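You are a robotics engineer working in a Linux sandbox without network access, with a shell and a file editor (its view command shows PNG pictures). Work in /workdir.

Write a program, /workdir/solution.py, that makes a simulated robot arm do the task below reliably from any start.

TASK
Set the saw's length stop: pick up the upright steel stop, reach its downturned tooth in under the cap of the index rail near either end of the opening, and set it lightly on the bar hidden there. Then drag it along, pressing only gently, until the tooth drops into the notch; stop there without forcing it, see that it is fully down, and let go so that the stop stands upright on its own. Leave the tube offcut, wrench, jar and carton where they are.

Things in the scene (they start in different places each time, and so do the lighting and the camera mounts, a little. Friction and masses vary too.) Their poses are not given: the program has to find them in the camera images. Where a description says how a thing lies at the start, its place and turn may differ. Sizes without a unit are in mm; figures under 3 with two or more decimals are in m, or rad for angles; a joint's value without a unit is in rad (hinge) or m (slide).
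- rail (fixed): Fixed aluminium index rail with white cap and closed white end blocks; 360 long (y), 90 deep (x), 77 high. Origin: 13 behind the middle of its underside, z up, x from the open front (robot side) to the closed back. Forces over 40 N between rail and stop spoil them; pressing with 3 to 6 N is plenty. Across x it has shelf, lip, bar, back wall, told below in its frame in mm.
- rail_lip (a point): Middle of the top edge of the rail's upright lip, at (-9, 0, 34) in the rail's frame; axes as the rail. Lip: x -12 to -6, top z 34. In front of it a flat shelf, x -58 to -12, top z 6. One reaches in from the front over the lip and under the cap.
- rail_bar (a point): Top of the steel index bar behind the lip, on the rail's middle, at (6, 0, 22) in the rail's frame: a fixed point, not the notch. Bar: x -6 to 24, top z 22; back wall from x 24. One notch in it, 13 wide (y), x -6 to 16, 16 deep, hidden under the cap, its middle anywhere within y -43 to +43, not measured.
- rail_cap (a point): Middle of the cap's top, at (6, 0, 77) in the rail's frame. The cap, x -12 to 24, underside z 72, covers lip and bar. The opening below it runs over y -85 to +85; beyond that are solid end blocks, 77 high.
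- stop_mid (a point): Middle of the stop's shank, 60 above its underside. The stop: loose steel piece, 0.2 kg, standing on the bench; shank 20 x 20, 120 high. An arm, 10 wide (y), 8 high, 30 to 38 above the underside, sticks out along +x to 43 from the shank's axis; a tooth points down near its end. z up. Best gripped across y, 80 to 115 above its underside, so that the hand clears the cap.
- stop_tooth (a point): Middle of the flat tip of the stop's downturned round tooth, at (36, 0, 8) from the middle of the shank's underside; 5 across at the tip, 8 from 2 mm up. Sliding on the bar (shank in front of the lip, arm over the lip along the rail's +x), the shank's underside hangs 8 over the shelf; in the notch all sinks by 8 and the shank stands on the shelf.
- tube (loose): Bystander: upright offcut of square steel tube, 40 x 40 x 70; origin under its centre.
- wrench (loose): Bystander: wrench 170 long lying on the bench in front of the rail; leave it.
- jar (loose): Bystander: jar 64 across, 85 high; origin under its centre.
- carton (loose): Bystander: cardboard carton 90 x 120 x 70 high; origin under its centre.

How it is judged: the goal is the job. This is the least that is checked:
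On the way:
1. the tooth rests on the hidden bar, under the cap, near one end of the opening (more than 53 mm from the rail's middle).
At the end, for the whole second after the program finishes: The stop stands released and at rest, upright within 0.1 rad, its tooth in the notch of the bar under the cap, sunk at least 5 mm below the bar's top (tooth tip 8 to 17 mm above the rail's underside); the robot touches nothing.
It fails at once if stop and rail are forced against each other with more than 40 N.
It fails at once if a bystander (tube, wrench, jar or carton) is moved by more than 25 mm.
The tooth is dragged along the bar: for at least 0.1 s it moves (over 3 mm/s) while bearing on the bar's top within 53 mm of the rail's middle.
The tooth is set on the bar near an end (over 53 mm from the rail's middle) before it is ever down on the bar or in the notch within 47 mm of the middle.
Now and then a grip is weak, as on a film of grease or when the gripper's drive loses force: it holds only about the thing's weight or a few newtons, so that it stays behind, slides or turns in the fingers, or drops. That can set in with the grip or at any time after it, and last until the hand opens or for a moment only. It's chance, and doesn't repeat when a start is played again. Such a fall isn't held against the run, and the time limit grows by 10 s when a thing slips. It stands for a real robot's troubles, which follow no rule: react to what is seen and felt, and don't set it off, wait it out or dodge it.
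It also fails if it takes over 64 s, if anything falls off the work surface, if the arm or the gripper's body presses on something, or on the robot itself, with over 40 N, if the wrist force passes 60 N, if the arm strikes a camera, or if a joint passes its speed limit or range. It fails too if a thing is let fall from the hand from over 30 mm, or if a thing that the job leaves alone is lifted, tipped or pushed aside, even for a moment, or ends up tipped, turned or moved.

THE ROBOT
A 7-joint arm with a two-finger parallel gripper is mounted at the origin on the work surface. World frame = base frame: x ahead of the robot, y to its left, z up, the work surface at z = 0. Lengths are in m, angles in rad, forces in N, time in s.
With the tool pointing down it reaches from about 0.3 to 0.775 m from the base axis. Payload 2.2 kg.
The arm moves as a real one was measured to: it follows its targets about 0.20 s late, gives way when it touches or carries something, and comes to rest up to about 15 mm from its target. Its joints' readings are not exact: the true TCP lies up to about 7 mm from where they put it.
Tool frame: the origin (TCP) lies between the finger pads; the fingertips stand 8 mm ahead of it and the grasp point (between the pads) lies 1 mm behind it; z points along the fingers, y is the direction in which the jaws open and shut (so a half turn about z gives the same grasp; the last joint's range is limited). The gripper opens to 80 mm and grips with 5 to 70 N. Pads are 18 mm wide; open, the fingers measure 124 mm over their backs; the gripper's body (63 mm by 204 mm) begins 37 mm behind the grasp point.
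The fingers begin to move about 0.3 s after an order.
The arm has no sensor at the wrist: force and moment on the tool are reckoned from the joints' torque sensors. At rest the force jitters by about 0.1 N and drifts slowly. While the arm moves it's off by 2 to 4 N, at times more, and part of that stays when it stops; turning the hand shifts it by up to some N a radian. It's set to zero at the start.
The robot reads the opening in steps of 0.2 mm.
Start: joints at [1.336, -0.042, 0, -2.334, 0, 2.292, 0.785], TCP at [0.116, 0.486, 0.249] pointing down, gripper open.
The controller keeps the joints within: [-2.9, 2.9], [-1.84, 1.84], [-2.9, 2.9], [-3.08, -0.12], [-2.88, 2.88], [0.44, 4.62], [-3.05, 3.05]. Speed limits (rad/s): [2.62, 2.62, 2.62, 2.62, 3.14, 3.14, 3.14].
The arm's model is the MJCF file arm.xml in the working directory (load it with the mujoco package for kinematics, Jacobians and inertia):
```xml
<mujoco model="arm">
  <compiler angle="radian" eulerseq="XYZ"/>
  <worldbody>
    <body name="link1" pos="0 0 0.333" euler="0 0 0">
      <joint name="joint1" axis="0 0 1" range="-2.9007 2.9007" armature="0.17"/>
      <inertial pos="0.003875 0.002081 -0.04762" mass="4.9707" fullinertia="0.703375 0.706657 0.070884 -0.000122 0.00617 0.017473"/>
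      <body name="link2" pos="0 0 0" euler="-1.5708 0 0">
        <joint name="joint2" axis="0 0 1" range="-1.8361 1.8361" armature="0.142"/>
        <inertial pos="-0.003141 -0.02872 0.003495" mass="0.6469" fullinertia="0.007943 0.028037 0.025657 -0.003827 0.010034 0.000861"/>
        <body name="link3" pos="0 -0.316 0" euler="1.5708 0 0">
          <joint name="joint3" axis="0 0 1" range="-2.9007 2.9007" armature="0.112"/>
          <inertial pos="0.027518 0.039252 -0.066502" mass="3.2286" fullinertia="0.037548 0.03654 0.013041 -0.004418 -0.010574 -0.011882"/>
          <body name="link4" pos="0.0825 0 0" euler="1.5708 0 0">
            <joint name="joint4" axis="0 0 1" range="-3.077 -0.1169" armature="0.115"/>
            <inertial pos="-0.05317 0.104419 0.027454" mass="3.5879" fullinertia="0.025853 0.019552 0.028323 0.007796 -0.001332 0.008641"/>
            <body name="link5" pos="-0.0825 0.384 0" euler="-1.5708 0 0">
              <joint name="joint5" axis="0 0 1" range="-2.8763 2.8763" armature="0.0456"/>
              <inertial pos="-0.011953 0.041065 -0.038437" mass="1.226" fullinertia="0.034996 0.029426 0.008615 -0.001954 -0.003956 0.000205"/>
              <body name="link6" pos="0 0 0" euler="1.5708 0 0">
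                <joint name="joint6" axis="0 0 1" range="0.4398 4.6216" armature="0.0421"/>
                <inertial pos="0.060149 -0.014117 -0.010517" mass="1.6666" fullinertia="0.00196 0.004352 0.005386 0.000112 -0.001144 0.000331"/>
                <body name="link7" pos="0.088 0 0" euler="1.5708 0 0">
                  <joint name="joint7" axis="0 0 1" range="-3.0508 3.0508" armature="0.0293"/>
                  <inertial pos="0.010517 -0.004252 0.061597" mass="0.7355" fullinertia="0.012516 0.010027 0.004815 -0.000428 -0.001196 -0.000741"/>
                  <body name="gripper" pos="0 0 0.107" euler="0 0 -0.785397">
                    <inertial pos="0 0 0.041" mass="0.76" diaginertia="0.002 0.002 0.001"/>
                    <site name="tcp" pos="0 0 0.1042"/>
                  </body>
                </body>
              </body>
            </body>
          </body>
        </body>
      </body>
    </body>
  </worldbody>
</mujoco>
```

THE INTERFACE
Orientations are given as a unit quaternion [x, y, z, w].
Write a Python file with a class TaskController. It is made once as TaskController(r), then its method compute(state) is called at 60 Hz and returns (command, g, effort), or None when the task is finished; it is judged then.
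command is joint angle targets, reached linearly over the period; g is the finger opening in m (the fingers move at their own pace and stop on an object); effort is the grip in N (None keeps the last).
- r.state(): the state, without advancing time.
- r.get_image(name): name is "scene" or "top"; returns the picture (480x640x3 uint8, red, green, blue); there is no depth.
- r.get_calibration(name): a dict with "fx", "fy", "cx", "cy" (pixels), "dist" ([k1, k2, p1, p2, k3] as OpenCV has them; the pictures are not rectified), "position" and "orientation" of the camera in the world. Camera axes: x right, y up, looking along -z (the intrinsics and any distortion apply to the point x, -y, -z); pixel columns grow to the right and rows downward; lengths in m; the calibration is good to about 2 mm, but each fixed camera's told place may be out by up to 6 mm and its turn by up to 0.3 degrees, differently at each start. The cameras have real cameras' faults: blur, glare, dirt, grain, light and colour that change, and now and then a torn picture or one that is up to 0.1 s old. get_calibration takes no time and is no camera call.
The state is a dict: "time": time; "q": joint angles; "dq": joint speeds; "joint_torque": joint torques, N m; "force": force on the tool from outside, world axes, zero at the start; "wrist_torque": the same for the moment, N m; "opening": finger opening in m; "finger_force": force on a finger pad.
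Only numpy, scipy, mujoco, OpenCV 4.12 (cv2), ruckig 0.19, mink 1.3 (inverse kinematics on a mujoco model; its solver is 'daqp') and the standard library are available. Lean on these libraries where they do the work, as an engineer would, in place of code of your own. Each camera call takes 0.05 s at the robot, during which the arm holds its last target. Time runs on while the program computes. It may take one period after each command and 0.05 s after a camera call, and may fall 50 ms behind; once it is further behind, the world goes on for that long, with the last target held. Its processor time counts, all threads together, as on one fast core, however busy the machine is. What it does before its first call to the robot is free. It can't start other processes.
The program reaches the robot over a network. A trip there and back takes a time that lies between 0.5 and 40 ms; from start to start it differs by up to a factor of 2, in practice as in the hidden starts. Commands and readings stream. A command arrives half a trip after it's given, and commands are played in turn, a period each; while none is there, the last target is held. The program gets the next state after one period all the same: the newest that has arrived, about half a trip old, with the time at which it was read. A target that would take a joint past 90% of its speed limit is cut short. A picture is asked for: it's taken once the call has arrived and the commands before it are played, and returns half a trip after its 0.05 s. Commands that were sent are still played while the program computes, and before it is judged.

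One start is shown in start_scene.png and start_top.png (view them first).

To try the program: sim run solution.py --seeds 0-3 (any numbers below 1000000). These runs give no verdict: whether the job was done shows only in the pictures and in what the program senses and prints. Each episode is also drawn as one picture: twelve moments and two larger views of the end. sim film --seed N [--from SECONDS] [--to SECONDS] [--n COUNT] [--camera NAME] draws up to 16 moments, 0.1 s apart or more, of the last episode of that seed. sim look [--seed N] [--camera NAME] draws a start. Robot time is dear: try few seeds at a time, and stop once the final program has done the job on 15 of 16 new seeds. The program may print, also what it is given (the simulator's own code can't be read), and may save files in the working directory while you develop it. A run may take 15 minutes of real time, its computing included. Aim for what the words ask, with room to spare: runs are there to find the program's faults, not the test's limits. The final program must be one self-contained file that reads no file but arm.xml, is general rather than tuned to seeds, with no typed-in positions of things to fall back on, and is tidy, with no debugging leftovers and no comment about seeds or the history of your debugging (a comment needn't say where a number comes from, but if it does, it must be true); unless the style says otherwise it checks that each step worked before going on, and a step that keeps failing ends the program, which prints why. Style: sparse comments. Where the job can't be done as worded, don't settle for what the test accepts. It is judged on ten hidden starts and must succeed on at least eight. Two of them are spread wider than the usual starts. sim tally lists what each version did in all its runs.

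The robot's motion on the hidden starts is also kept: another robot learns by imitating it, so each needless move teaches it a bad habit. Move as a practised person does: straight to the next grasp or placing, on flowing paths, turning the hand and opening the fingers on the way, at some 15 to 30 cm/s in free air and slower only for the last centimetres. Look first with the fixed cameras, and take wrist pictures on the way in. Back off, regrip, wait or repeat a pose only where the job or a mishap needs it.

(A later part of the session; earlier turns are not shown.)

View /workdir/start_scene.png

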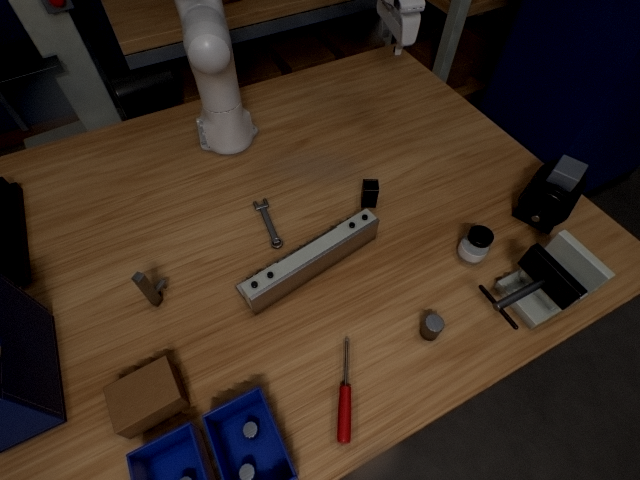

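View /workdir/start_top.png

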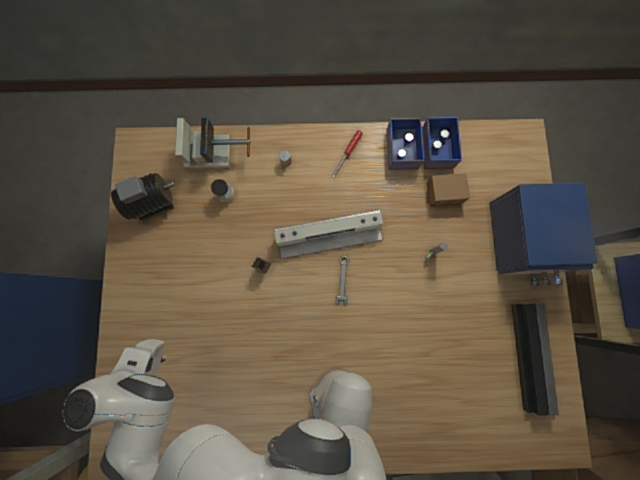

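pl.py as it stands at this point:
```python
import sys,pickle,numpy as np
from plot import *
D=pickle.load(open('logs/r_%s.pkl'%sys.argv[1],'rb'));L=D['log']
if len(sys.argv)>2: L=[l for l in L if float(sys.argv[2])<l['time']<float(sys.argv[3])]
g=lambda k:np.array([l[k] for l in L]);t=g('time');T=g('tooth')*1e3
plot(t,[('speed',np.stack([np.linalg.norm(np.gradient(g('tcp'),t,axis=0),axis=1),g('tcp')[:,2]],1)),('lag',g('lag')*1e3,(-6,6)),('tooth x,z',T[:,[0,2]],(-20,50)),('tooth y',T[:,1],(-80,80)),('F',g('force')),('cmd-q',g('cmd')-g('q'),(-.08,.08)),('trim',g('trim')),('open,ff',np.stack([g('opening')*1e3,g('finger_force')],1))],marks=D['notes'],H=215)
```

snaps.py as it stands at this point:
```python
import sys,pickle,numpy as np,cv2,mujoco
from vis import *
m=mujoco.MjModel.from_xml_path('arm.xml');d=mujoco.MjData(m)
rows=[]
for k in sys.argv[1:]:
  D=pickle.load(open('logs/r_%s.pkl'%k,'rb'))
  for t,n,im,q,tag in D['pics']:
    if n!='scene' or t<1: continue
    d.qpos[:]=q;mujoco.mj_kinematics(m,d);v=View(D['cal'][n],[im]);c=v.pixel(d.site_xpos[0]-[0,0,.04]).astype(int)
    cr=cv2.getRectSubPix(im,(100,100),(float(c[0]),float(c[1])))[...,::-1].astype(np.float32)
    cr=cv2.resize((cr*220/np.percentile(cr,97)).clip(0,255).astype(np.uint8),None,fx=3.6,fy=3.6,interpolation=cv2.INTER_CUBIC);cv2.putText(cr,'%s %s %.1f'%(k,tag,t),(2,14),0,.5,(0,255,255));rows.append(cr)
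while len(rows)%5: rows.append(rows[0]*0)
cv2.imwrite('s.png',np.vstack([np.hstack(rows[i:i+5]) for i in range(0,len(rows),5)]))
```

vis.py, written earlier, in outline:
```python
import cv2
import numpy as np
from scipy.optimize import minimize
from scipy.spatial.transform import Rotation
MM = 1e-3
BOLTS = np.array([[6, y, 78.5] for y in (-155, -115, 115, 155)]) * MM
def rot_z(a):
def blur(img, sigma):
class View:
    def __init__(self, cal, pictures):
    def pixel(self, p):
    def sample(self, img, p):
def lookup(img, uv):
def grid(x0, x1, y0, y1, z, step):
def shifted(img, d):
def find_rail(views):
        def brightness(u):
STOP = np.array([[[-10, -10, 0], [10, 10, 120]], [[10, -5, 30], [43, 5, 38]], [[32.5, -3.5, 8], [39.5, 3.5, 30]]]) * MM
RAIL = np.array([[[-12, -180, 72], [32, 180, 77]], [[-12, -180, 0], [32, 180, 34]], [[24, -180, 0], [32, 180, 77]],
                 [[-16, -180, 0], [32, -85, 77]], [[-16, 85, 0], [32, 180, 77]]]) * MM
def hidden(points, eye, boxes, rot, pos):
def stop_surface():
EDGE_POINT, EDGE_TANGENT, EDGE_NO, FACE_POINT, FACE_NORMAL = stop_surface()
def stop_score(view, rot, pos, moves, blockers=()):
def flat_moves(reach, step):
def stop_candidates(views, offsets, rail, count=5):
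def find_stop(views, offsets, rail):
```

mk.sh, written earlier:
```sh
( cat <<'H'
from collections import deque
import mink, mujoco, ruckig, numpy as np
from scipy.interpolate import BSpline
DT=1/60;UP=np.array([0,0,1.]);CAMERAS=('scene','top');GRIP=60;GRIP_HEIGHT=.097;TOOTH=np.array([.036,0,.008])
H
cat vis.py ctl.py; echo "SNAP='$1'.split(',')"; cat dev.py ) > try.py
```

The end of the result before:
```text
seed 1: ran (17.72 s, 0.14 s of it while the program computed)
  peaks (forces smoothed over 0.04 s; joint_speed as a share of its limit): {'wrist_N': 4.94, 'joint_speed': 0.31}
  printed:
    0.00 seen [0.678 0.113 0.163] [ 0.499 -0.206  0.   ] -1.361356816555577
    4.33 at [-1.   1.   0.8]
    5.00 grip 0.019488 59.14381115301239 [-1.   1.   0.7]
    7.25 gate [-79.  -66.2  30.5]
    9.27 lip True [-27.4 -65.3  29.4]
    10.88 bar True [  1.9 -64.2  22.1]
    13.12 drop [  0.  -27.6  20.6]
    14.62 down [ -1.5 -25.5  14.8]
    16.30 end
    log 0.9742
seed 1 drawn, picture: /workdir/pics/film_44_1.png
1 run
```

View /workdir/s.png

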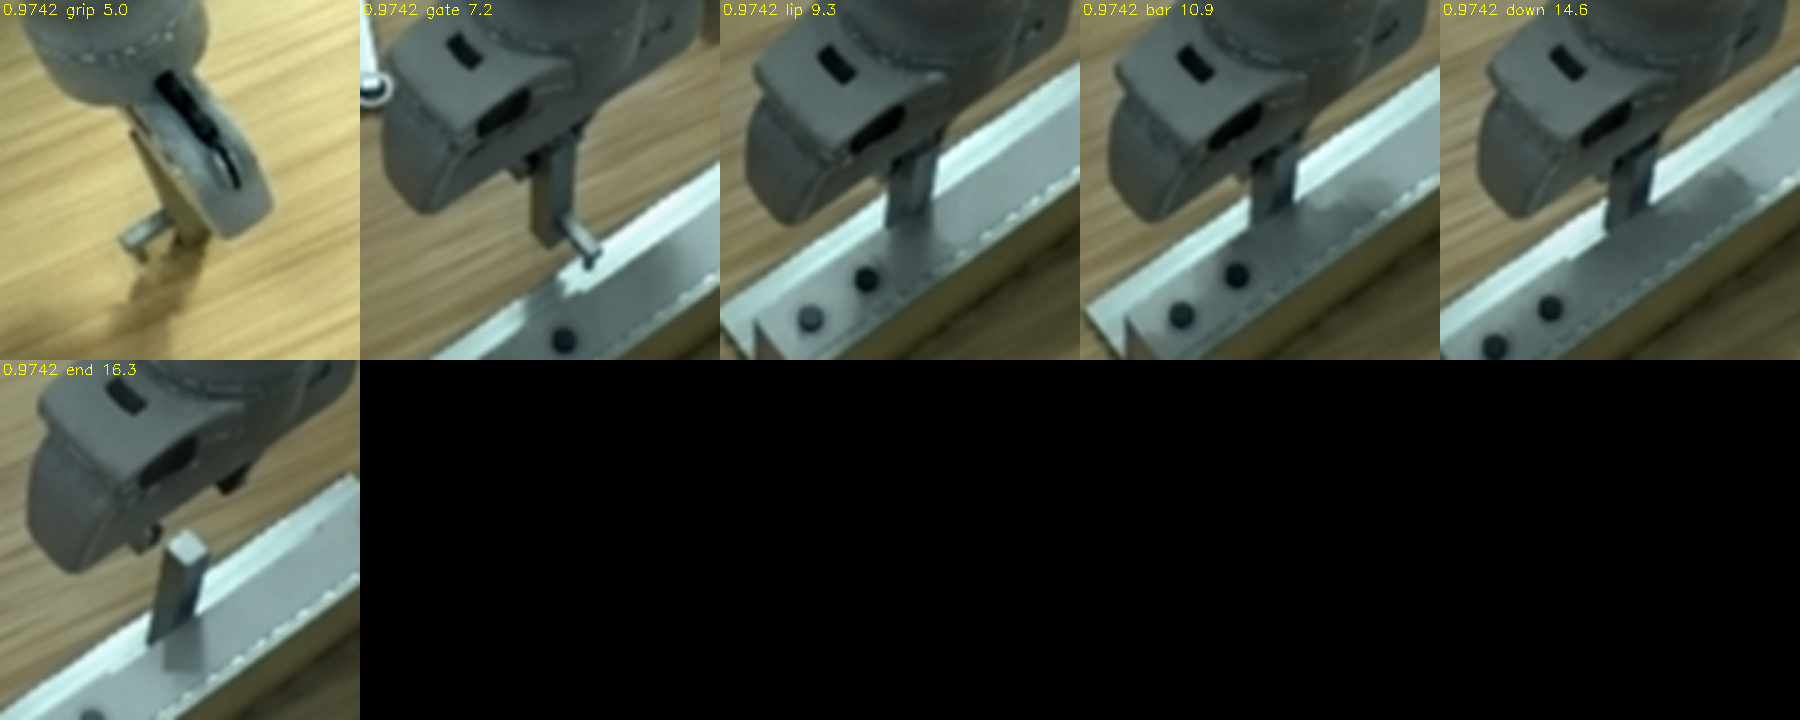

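```bash
cd /workdir; python3 pl.py 0.9742 7 17; sh mk.sh grip,gate,lip,down,end; sim run try.py --seeds 2-13 | grep -v -e drawn -e ' at ' -e ' end'
```

View /workdir/m.png

```text
seed 2: ran (19.67 s, 0.49 s of it while the program computed)
  peaks (forces smoothed over 0.04 s; joint_speed as a share of its limit): {'wrist_N': 5.03, 'joint_speed': 0.42}
  printed:
    0.00 seen [ 0.702 -0.017 -0.146] [ 0.427 -0.181  0.   ] 0.6632251157578452
    5.19 grip 0.019992 58.15208540474487 [-0.8  1.2  0.6]
    7.27 gate [-79.2 -65.   29.6]
    9.84 lip True [-18.5 -64.8  29.6]
    11.23 bar True [ 10.6 -65.5  23.6]
    15.05 drop [ 8.6  6.4 22.4]
    16.55 down [ 8.1  8.8 15.5]
    log 0.9907
seed 3: ran (19.06 s, 0.36 s of it while the program computed)
  peaks (forces smoothed over 0.04 s; joint_speed as a share of its limit): {'wrist_N': 5.13, 'joint_speed': 0.25}
  printed:
    0.00 seen [0.655 0.051 0.035] [0.366 0.332 0.   ] 1.2915436464758039
    3.47 grip 0.019992 58.23879393283278 [-0.4 -0.7 -0.3]
    5.83 gate [-79.   66.   30.2]
    7.83 lip True [-25.9  65.1  29.7]
    9.26 bar True [ 2.9 64.3 23.3]
    14.46 drop [  1.1 -34.4  21.4]
    15.96 down [ -1.1 -36.6  15. ]
    log 0.9899
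seed 4: ran (18.47 s, 0.3 s of it while the program computed)
  peaks (forces smoothed over 0.04 s; joint_speed as a share of its limit): {'wrist_N': 5.6, 'joint_speed': 0.45}
  printed:
    0.00 seen [ 0.58  -0.008 -0.147] [0.369 0.333 0.   ] 2.3387411976724017
    3.42 grip 0.020328 56.51847692054844 [-0.5 -0.7 -0.4]
    6.54 gate [-78.9  65.1  30.4]
    9.87 lip True [-10.   64.8  29.3]
    11.37 bar True [20.  64.7 22.8]
    13.87 drop [16.8 19.6 21.1]
    15.37 down [16.9 17.1 14.5]
    log 0.9875
seed 5: ran (18.85 s, 0.28 s of it while the program computed)
  peaks (forces smoothed over 0.04 s; joint_speed as a share of its limit): {'wrist_N': 4.56, 'joint_speed': 0.32}
  printed:
    0.00 seen [ 0.586 -0.017 -0.082] [0.473 0.228 0.   ] 1.117010721276371
    3.90 grip 0.019488 58.844175249513455 [-0.8 -0.6  0. ]
    5.92 gate [-79.2  65.6  30.8]
    7.93 lip True [-25.7  65.   29.7]
    9.23 bar True [ 2.9 64.3 23. ]
    14.25 drop [  1.1 -30.7  21.1]
    15.75 down [ -0.7 -33.   14.4]
    log 0.9777
seed 6: ran (24.72 s, 0.29 s of it while the program computed)
  peaks (forces smoothed over 0.04 s; joint_speed as a share of its limit): {'wrist_N': 5.02, 'joint_speed': 0.45}
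  printed:
    0.00 seen [ 0.531  0.074 -0.037] [ 0.401 -0.362  0.   ] 2.478367537831948
    5.56 grip 0.019656 59.78170394897461 [-0.6  1.6  0.9]
    10.21 gate [-79.  -64.9  30.7]
    13.38 lip True [-12.  -64.9  29. ]
    14.76 bar True [ 17.5 -65.9  22.6]
    20.12 drop [15.  37.1 21.2]
    21.62 down [14.7 39.8 14. ]
    log 0.9730
seed 7: ran (21.88 s, 0.18 s of it while the program computed)
  peaks (forces smoothed over 0.04 s; joint_speed as a share of its limit): {'wrist_N': 4.34, 'joint_speed': 0.42}
  printed:
    0.00 seen [ 0.639  0.12  -0.097] [ 0.365 -0.347  0.   ] 2.548180707911721
    5.38 grip 0.019488 59.71433937549591 [-0.4  1.7  0.9]
    9.92 gate [-79.1 -65.1  30.6]
    13.37 lip True [ -5.4 -65.1  29.5]
    14.87 bar True [ 23.8 -65.3  23.3]
    17.28 drop [ 21.4 -21.9  21.8]
    18.78 down [ 20.9 -19.2  14.8]
    log 0.9656
seed 8: ran (15.31 s, 0.26 s of it while the program computed)
  peaks (forces smoothed over 0.04 s; joint_speed as a share of its limit): {'wrist_N': 4.49, 'joint_speed': 0.26}
  printed:
    0.00 seen [0.629 0.101 0.101] [0.329 0.351 0.   ] 1.2217304763960306
    3.23 grip 0.019656 58.94708689302206 [-0.7 -1.  -0.2]
    5.53 gate [-79.1  65.9  30.4]
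    7.31 lip True [-29.6  65.1  29.6]
    8.86 bar True [-0.7 64.5 22.4]
    10.71 drop [-3.3 32.5 20.5]
    12.21 down [-3.2 30.3 14.7]
    log 1.0047
seed 9: ran (21.02 s, 0.3 s of it while the program computed)
  peaks (forces smoothed over 0.04 s; joint_speed as a share of its limit): {'wrist_N': 5.58, 'joint_speed': 0.52}
  printed:
    0.00 seen [0.555 0.086 0.099] [ 0.404 -0.259  0.   ] 1.2217304763960306
    5.24 grip 0.019656 58.52523504097917 [-0.7  1.4  0.7]
    7.58 gate [-79.6 -66.7  30.8]
    10.48 lip True [-13.7 -65.3  29.4]
    12.07 bar True [ 15.6 -64.6  22.7]
    16.41 drop [11.1 17.2 20.7]
    17.91 down [12.2 18.9 14.3]
    log 0.9789
seed 10: ran (18.85 s, 0.4 s of it while the program computed)
  peaks (forces smoothed over 0.04 s; joint_speed as a share of its limit): {'wrist_N': 5.46, 'joint_speed': 0.39}
  printed:
    0.00 seen [ 0.576 -0.036 -0.137] [0.498 0.366 0.   ] -1.0471975511965976
    3.89 grip 0.019656 59.02426167786871 [-0.3 -1.  -0.2]
    6.39 gate [-79.6  66.7  31.1]
    9.18 lip True [-18.5  65.1  29.1]
    10.76 bar True [11.4 64.6 21.7]
    14.24 drop [ 8.4 -0.2 20.1]
    15.74 down [ 8.  -2.4 13.7]
    log 0.9745
seed 11: ran (19.91 s, 0.42 s of it while the program computed)
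  peaks (forces smoothed over 0.04 s; joint_speed as a share of its limit): {'wrist_N': 4.96, 'joint_speed': 0.36}
  printed:
    0.00 seen [ 0.571 -0.118 -0.162] [0.451 0.323 0.   ] 1.9896753472735358
    3.80 grip 0.020664 55.075974321516696 [-0.3 -0.8 -0.1]
    6.64 gate [-79.5  66.4  30.8]
    9.40 lip True [-15.4  65.2  29.6]
    10.96 bar True [13.4 64.3 22.2]
    15.29 drop [ 10.1 -17.   19.8]
    16.79 down [ 10.5 -19.1  14.1]
    log 0.9661
seed 12: ran (19.36 s, 0.17 s of it while the program computed)
  peaks (forces smoothed over 0.04 s; joint_speed as a share of its limit): {'wrist_N': 6.09, 'joint_speed': 0.3}
  printed:
    0.00 seen [ 0.542  0.109 -0.118] [ 0.472 -0.311  0.   ] -0.6632251157578452
    5.34 grip 0.019656 59.14053473621607 [-0.9  1.3  0.7]
    8.01 gate [-78.5 -66.5  30.7]
    10.39 lip True [-25.  -65.3  28.9]
    11.91 bar True [  5.1 -65.5  21.5]
    14.76 drop [  2.2 -13.   19.9]
    16.26 down [  1.9 -10.6  13.7]
    log 0.9779
seed 13: ran (19.46 s, 0.33 s of it while the program computed)
  peaks (forces smoothed over 0.04 s; joint_speed as a share of its limit): {'wrist_N': 4.69, 'joint_speed': 0.28}
  printed:
    0.00 seen [ 0.593 -0.024 -0.087] [0.346 0.309 0.   ] 0.9424777960769379
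    3.44 grip 0.019656 59.97341573238373 [-1.  -0.7 -0.1]
    5.83 gate [-79.5  65.9  30.3]
    8.19 lip True [-21.6  65.   29.6]
    9.61 bar True [ 7.1 64.3 22.8]
    14.84 drop [  5.  -35.3  21.2]
    16.34 down [  3.7 -37.3  14.7]
    log 0.9956
12 run
```

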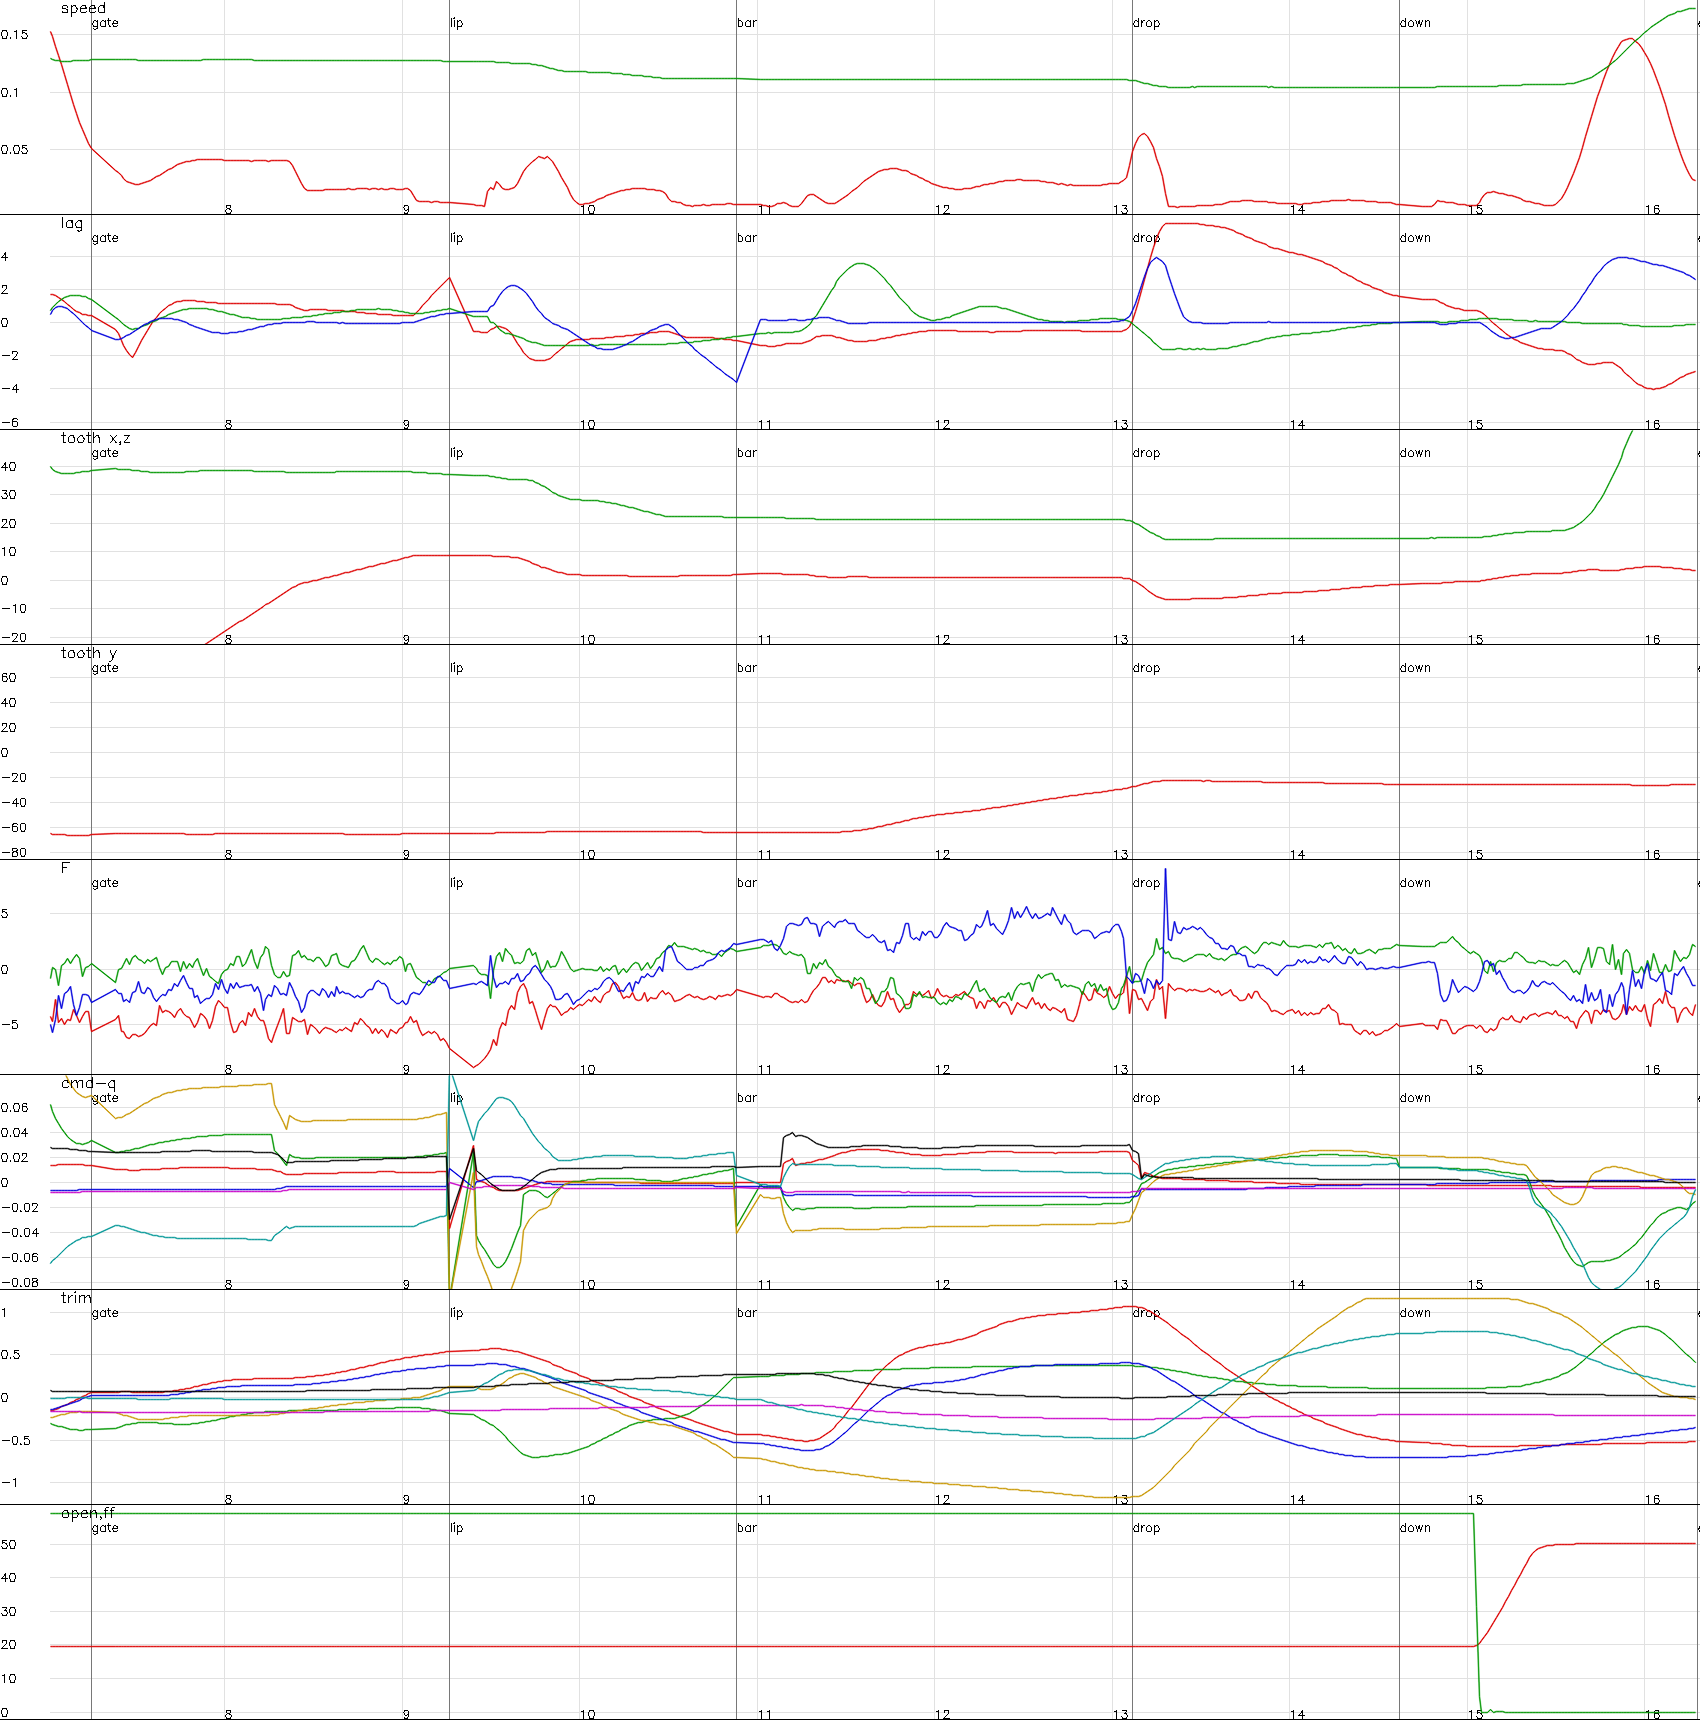

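```bash
cd /workdir; python3 snaps.py 0.9875 0.9730 0.9656 0.9789 1.0047
```

View /workdir/s.png

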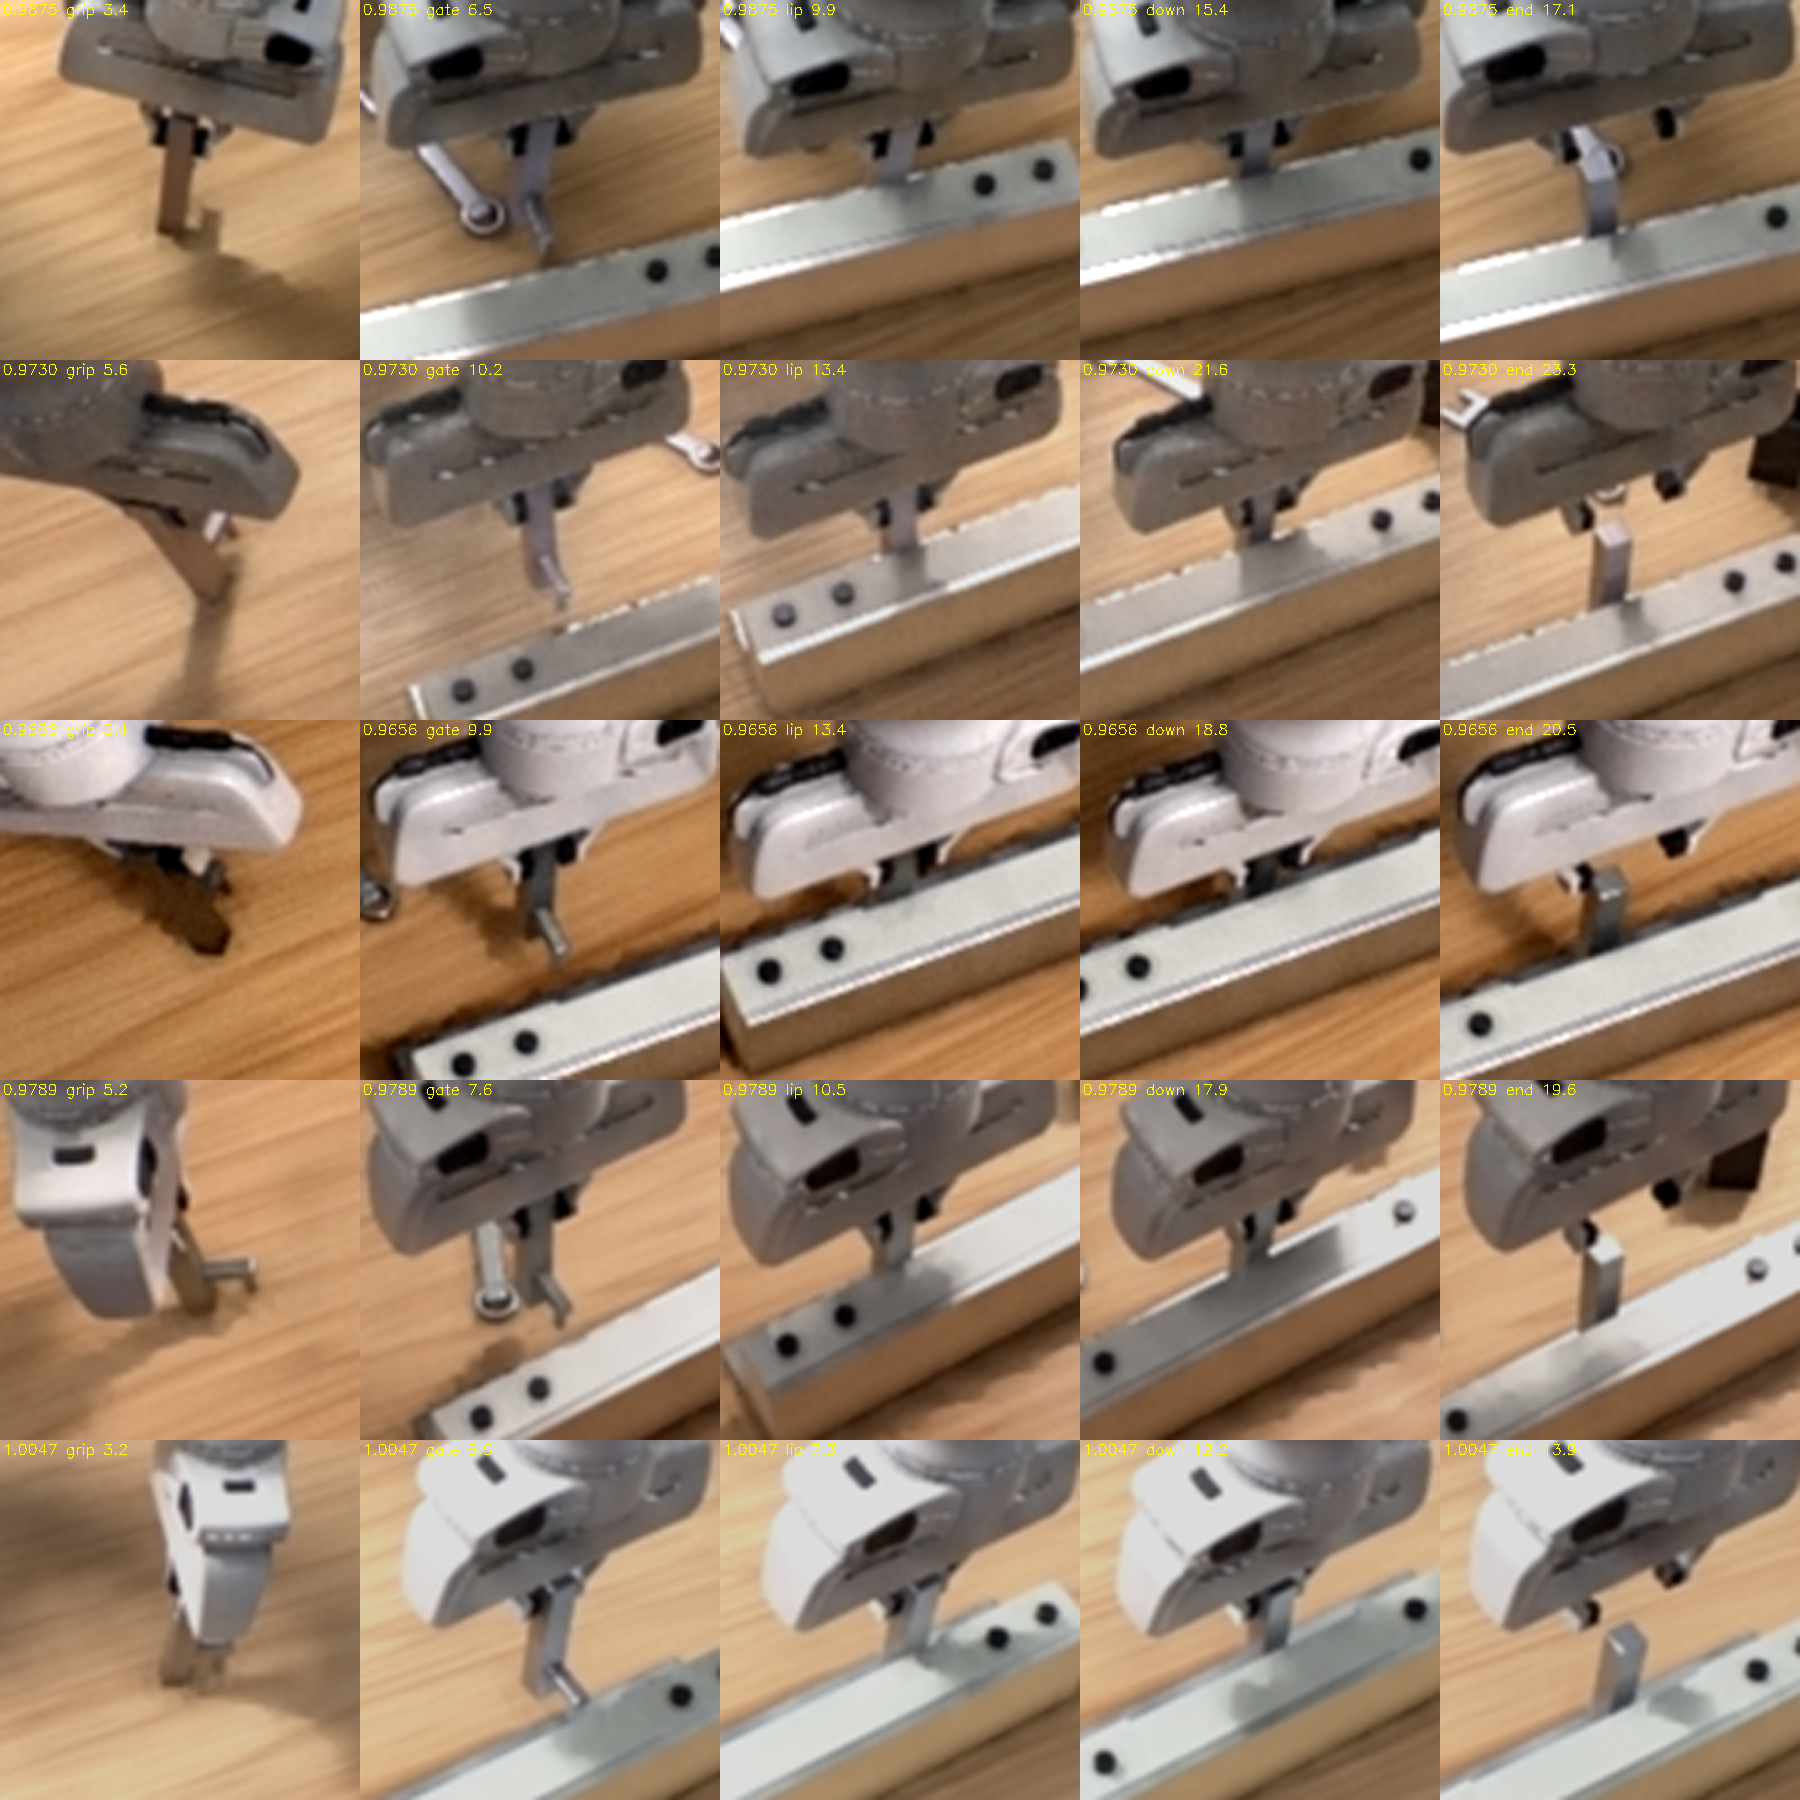

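```bash
cd /workdir; cat > t4.py <<'E'
import sys,pickle,glob,numpy as np,cv2,mujoco,time
from vis import *
m=mujoco.MjModel.from_xml_path('arm.xml');d=mujoco.MjData(m)
HAND=np.array([[[-31,-102,-110],[31,102,-38]],[[-10,10.5,-38],[10,35,8]],[[-10,-35,-38],[10,-10.5,8]]])*MM
rows=[]
for f in sorted(glob.glob('logs/r_*')):
  D=pickle.load(open(f,'rb'));V=D['vars'];P=D['pics']
  v0=[View(D['cal'][n],[p[2] for p in P if p[1]==n][:3]) for n in('scene','top')]
  poses,_,_=find_rail(v0);off=(poses[0]-poses.mean(0))*[1,1,0]
  tl=[t for t,n in D['notes'] if n=='lip'][0];lip=[l['tooth'][0] for l in D['log'] if l['time']>=tl][0]
  for t,n,im,q,tag in P:
    if n!='scene' or tag!='gate': continue
    q=[l['q'] for l in D['log'] if l['time']>t+.01][0]
    d.qpos[:]=q;mujoco.mj_kinematics(m,d);t0=time.process_time();v=View(D['cal'][n],[im]);t1=time.process_time()
    R=d.site_xmat[0].reshape(3,3);p=d.site_xpos[0]+R@V['held']+off;rot=R@V['held_rot']
    bl=[(RAIL,V['rail_rot'],V['rail_pos']+off),(HAND,R,d.site_xpos[0]+off)]
    mv=flat_moves(.024,.002);s=stop_score(v,rot,p,mv,bl);b=mv[s.argmax()];oth=s[np.linalg.norm(mv-b,axis=1)>.007].max()
    bl[1]=(HAND,R,d.site_xpos[0]+off+b)
    mv=flat_moves(.002,.0005);s=stop_score(v,rot,p+b,mv,bl);b=b+mv[s.argmax()]
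    e=b@V['rail_rot']*1e3
    print(f,e.round(1),'lip pred err %.1f'%(lip*1e3+e[0]-14),round(s.max()),round(oth),'abs',((b+off)*1e3).round(1),round(t1-t0,3),round(time.process_time()-t1,3))
    c=v.pixel(p+[0,0,.05]).round().astype(int);h=40;cr=im[c[1]-h:c[1]+h,c[0]-h:c[0]+h,::-1].astype(np.float32);cr=cv2.resize((cr*220/np.percentile(cr,97)).clip(0,255).astype(np.uint8),(360,360),interpolation=cv2.INTER_CUBIC)
    Q=EDGE_POINT@rot.T+p+b;ok=~hidden(Q,v.pos,STOP,rot,p+b)
    for x in bl: ok&=~hidden(Q,v.pos,*x)
    for u in (v.pixel(Q[ok])-c+h+.5)*4.5: cv2.circle(cr,(int(u[0]),int(u[1])),1,(0,255,0))
    rows.append(cr)
while len(rows)%5: rows.append(rows[0]*0)
cv2.imwrite('s.png',np.vstack([np.hstack(rows[i:i+5]) for i in range(0,len(rows),5)]))
E
python3 t4.py
```

View /workdir/s.png

```text
logs/r_0.9656.pkl [-23.4   3.3   0. ] lip pred err -6.8 90 74 abs [-23.5   7.2   0. ] 0.009 0.005
logs/r_0.9661.pkl [-18.6 -10.1   0. ] lip pred err -11.9 81 73 abs [-17.   -8.2   0. ] 0.006 0.005
logs/r_0.9730.pkl [-22.1   1.7   0. ] lip pred err -12.0 61 41 abs [-20.2   3.7   0. ] 0.006 0.005
logs/r_0.9742.pkl [-2.7  8.5  0. ] lip pred err -8.0 71 58 abs [0.3 2.3 0. ] 0.006 0.005
logs/r_0.9745.pkl [-17.4   5.2   0. ] lip pred err -13.8 77 65 abs [-14.    9.5   0. ] 0.006 0.005
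logs/r_0.9777.pkl [-4.8 -2.9  0. ] lip pred err -8.4 82 70 abs [-3.7 -3.6  0. ] 0.006 0.005
logs/r_0.9779.pkl [-3.9 -1.   0. ] lip pred err -6.8 42 37 abs [-2.5 -2.6  0. ] 0.006 0.005
logs/r_0.9789.pkl [-15.9   1.6   0. ] lip pred err -7.6 69 56 abs [-20.6  -0.1   0. ] 0.006 0.008
logs/r_0.9875.pkl [-23.5  -2.    0. ] lip pred err -11.4 58 54 abs [-22.7   2.6   0. ] 0.006 0.007
logs/r_0.9899.pkl [-3.5  0.1  0. ] lip pred err -7.4 57 41 abs [-4.2  1.8  0. ] 0.005 0.005
logs/r_0.9907.pkl [-12.3   1.2   0. ] lip pred err -8.8 74 67 abs [-16.6   4.2   0. ] 0.006 0.005
logs/r_0.9956.pkl [-8.7  2.2  0. ] lip pred err -8.3 56 50 abs [-11.7   1.9   0. ] 0.006 0.005
logs/r_1.0047.pkl [0.1 0.5 0. ] lip pred err -7.6 55 45 abs [2.4 0.7 0. ] 0.006 0.006
```

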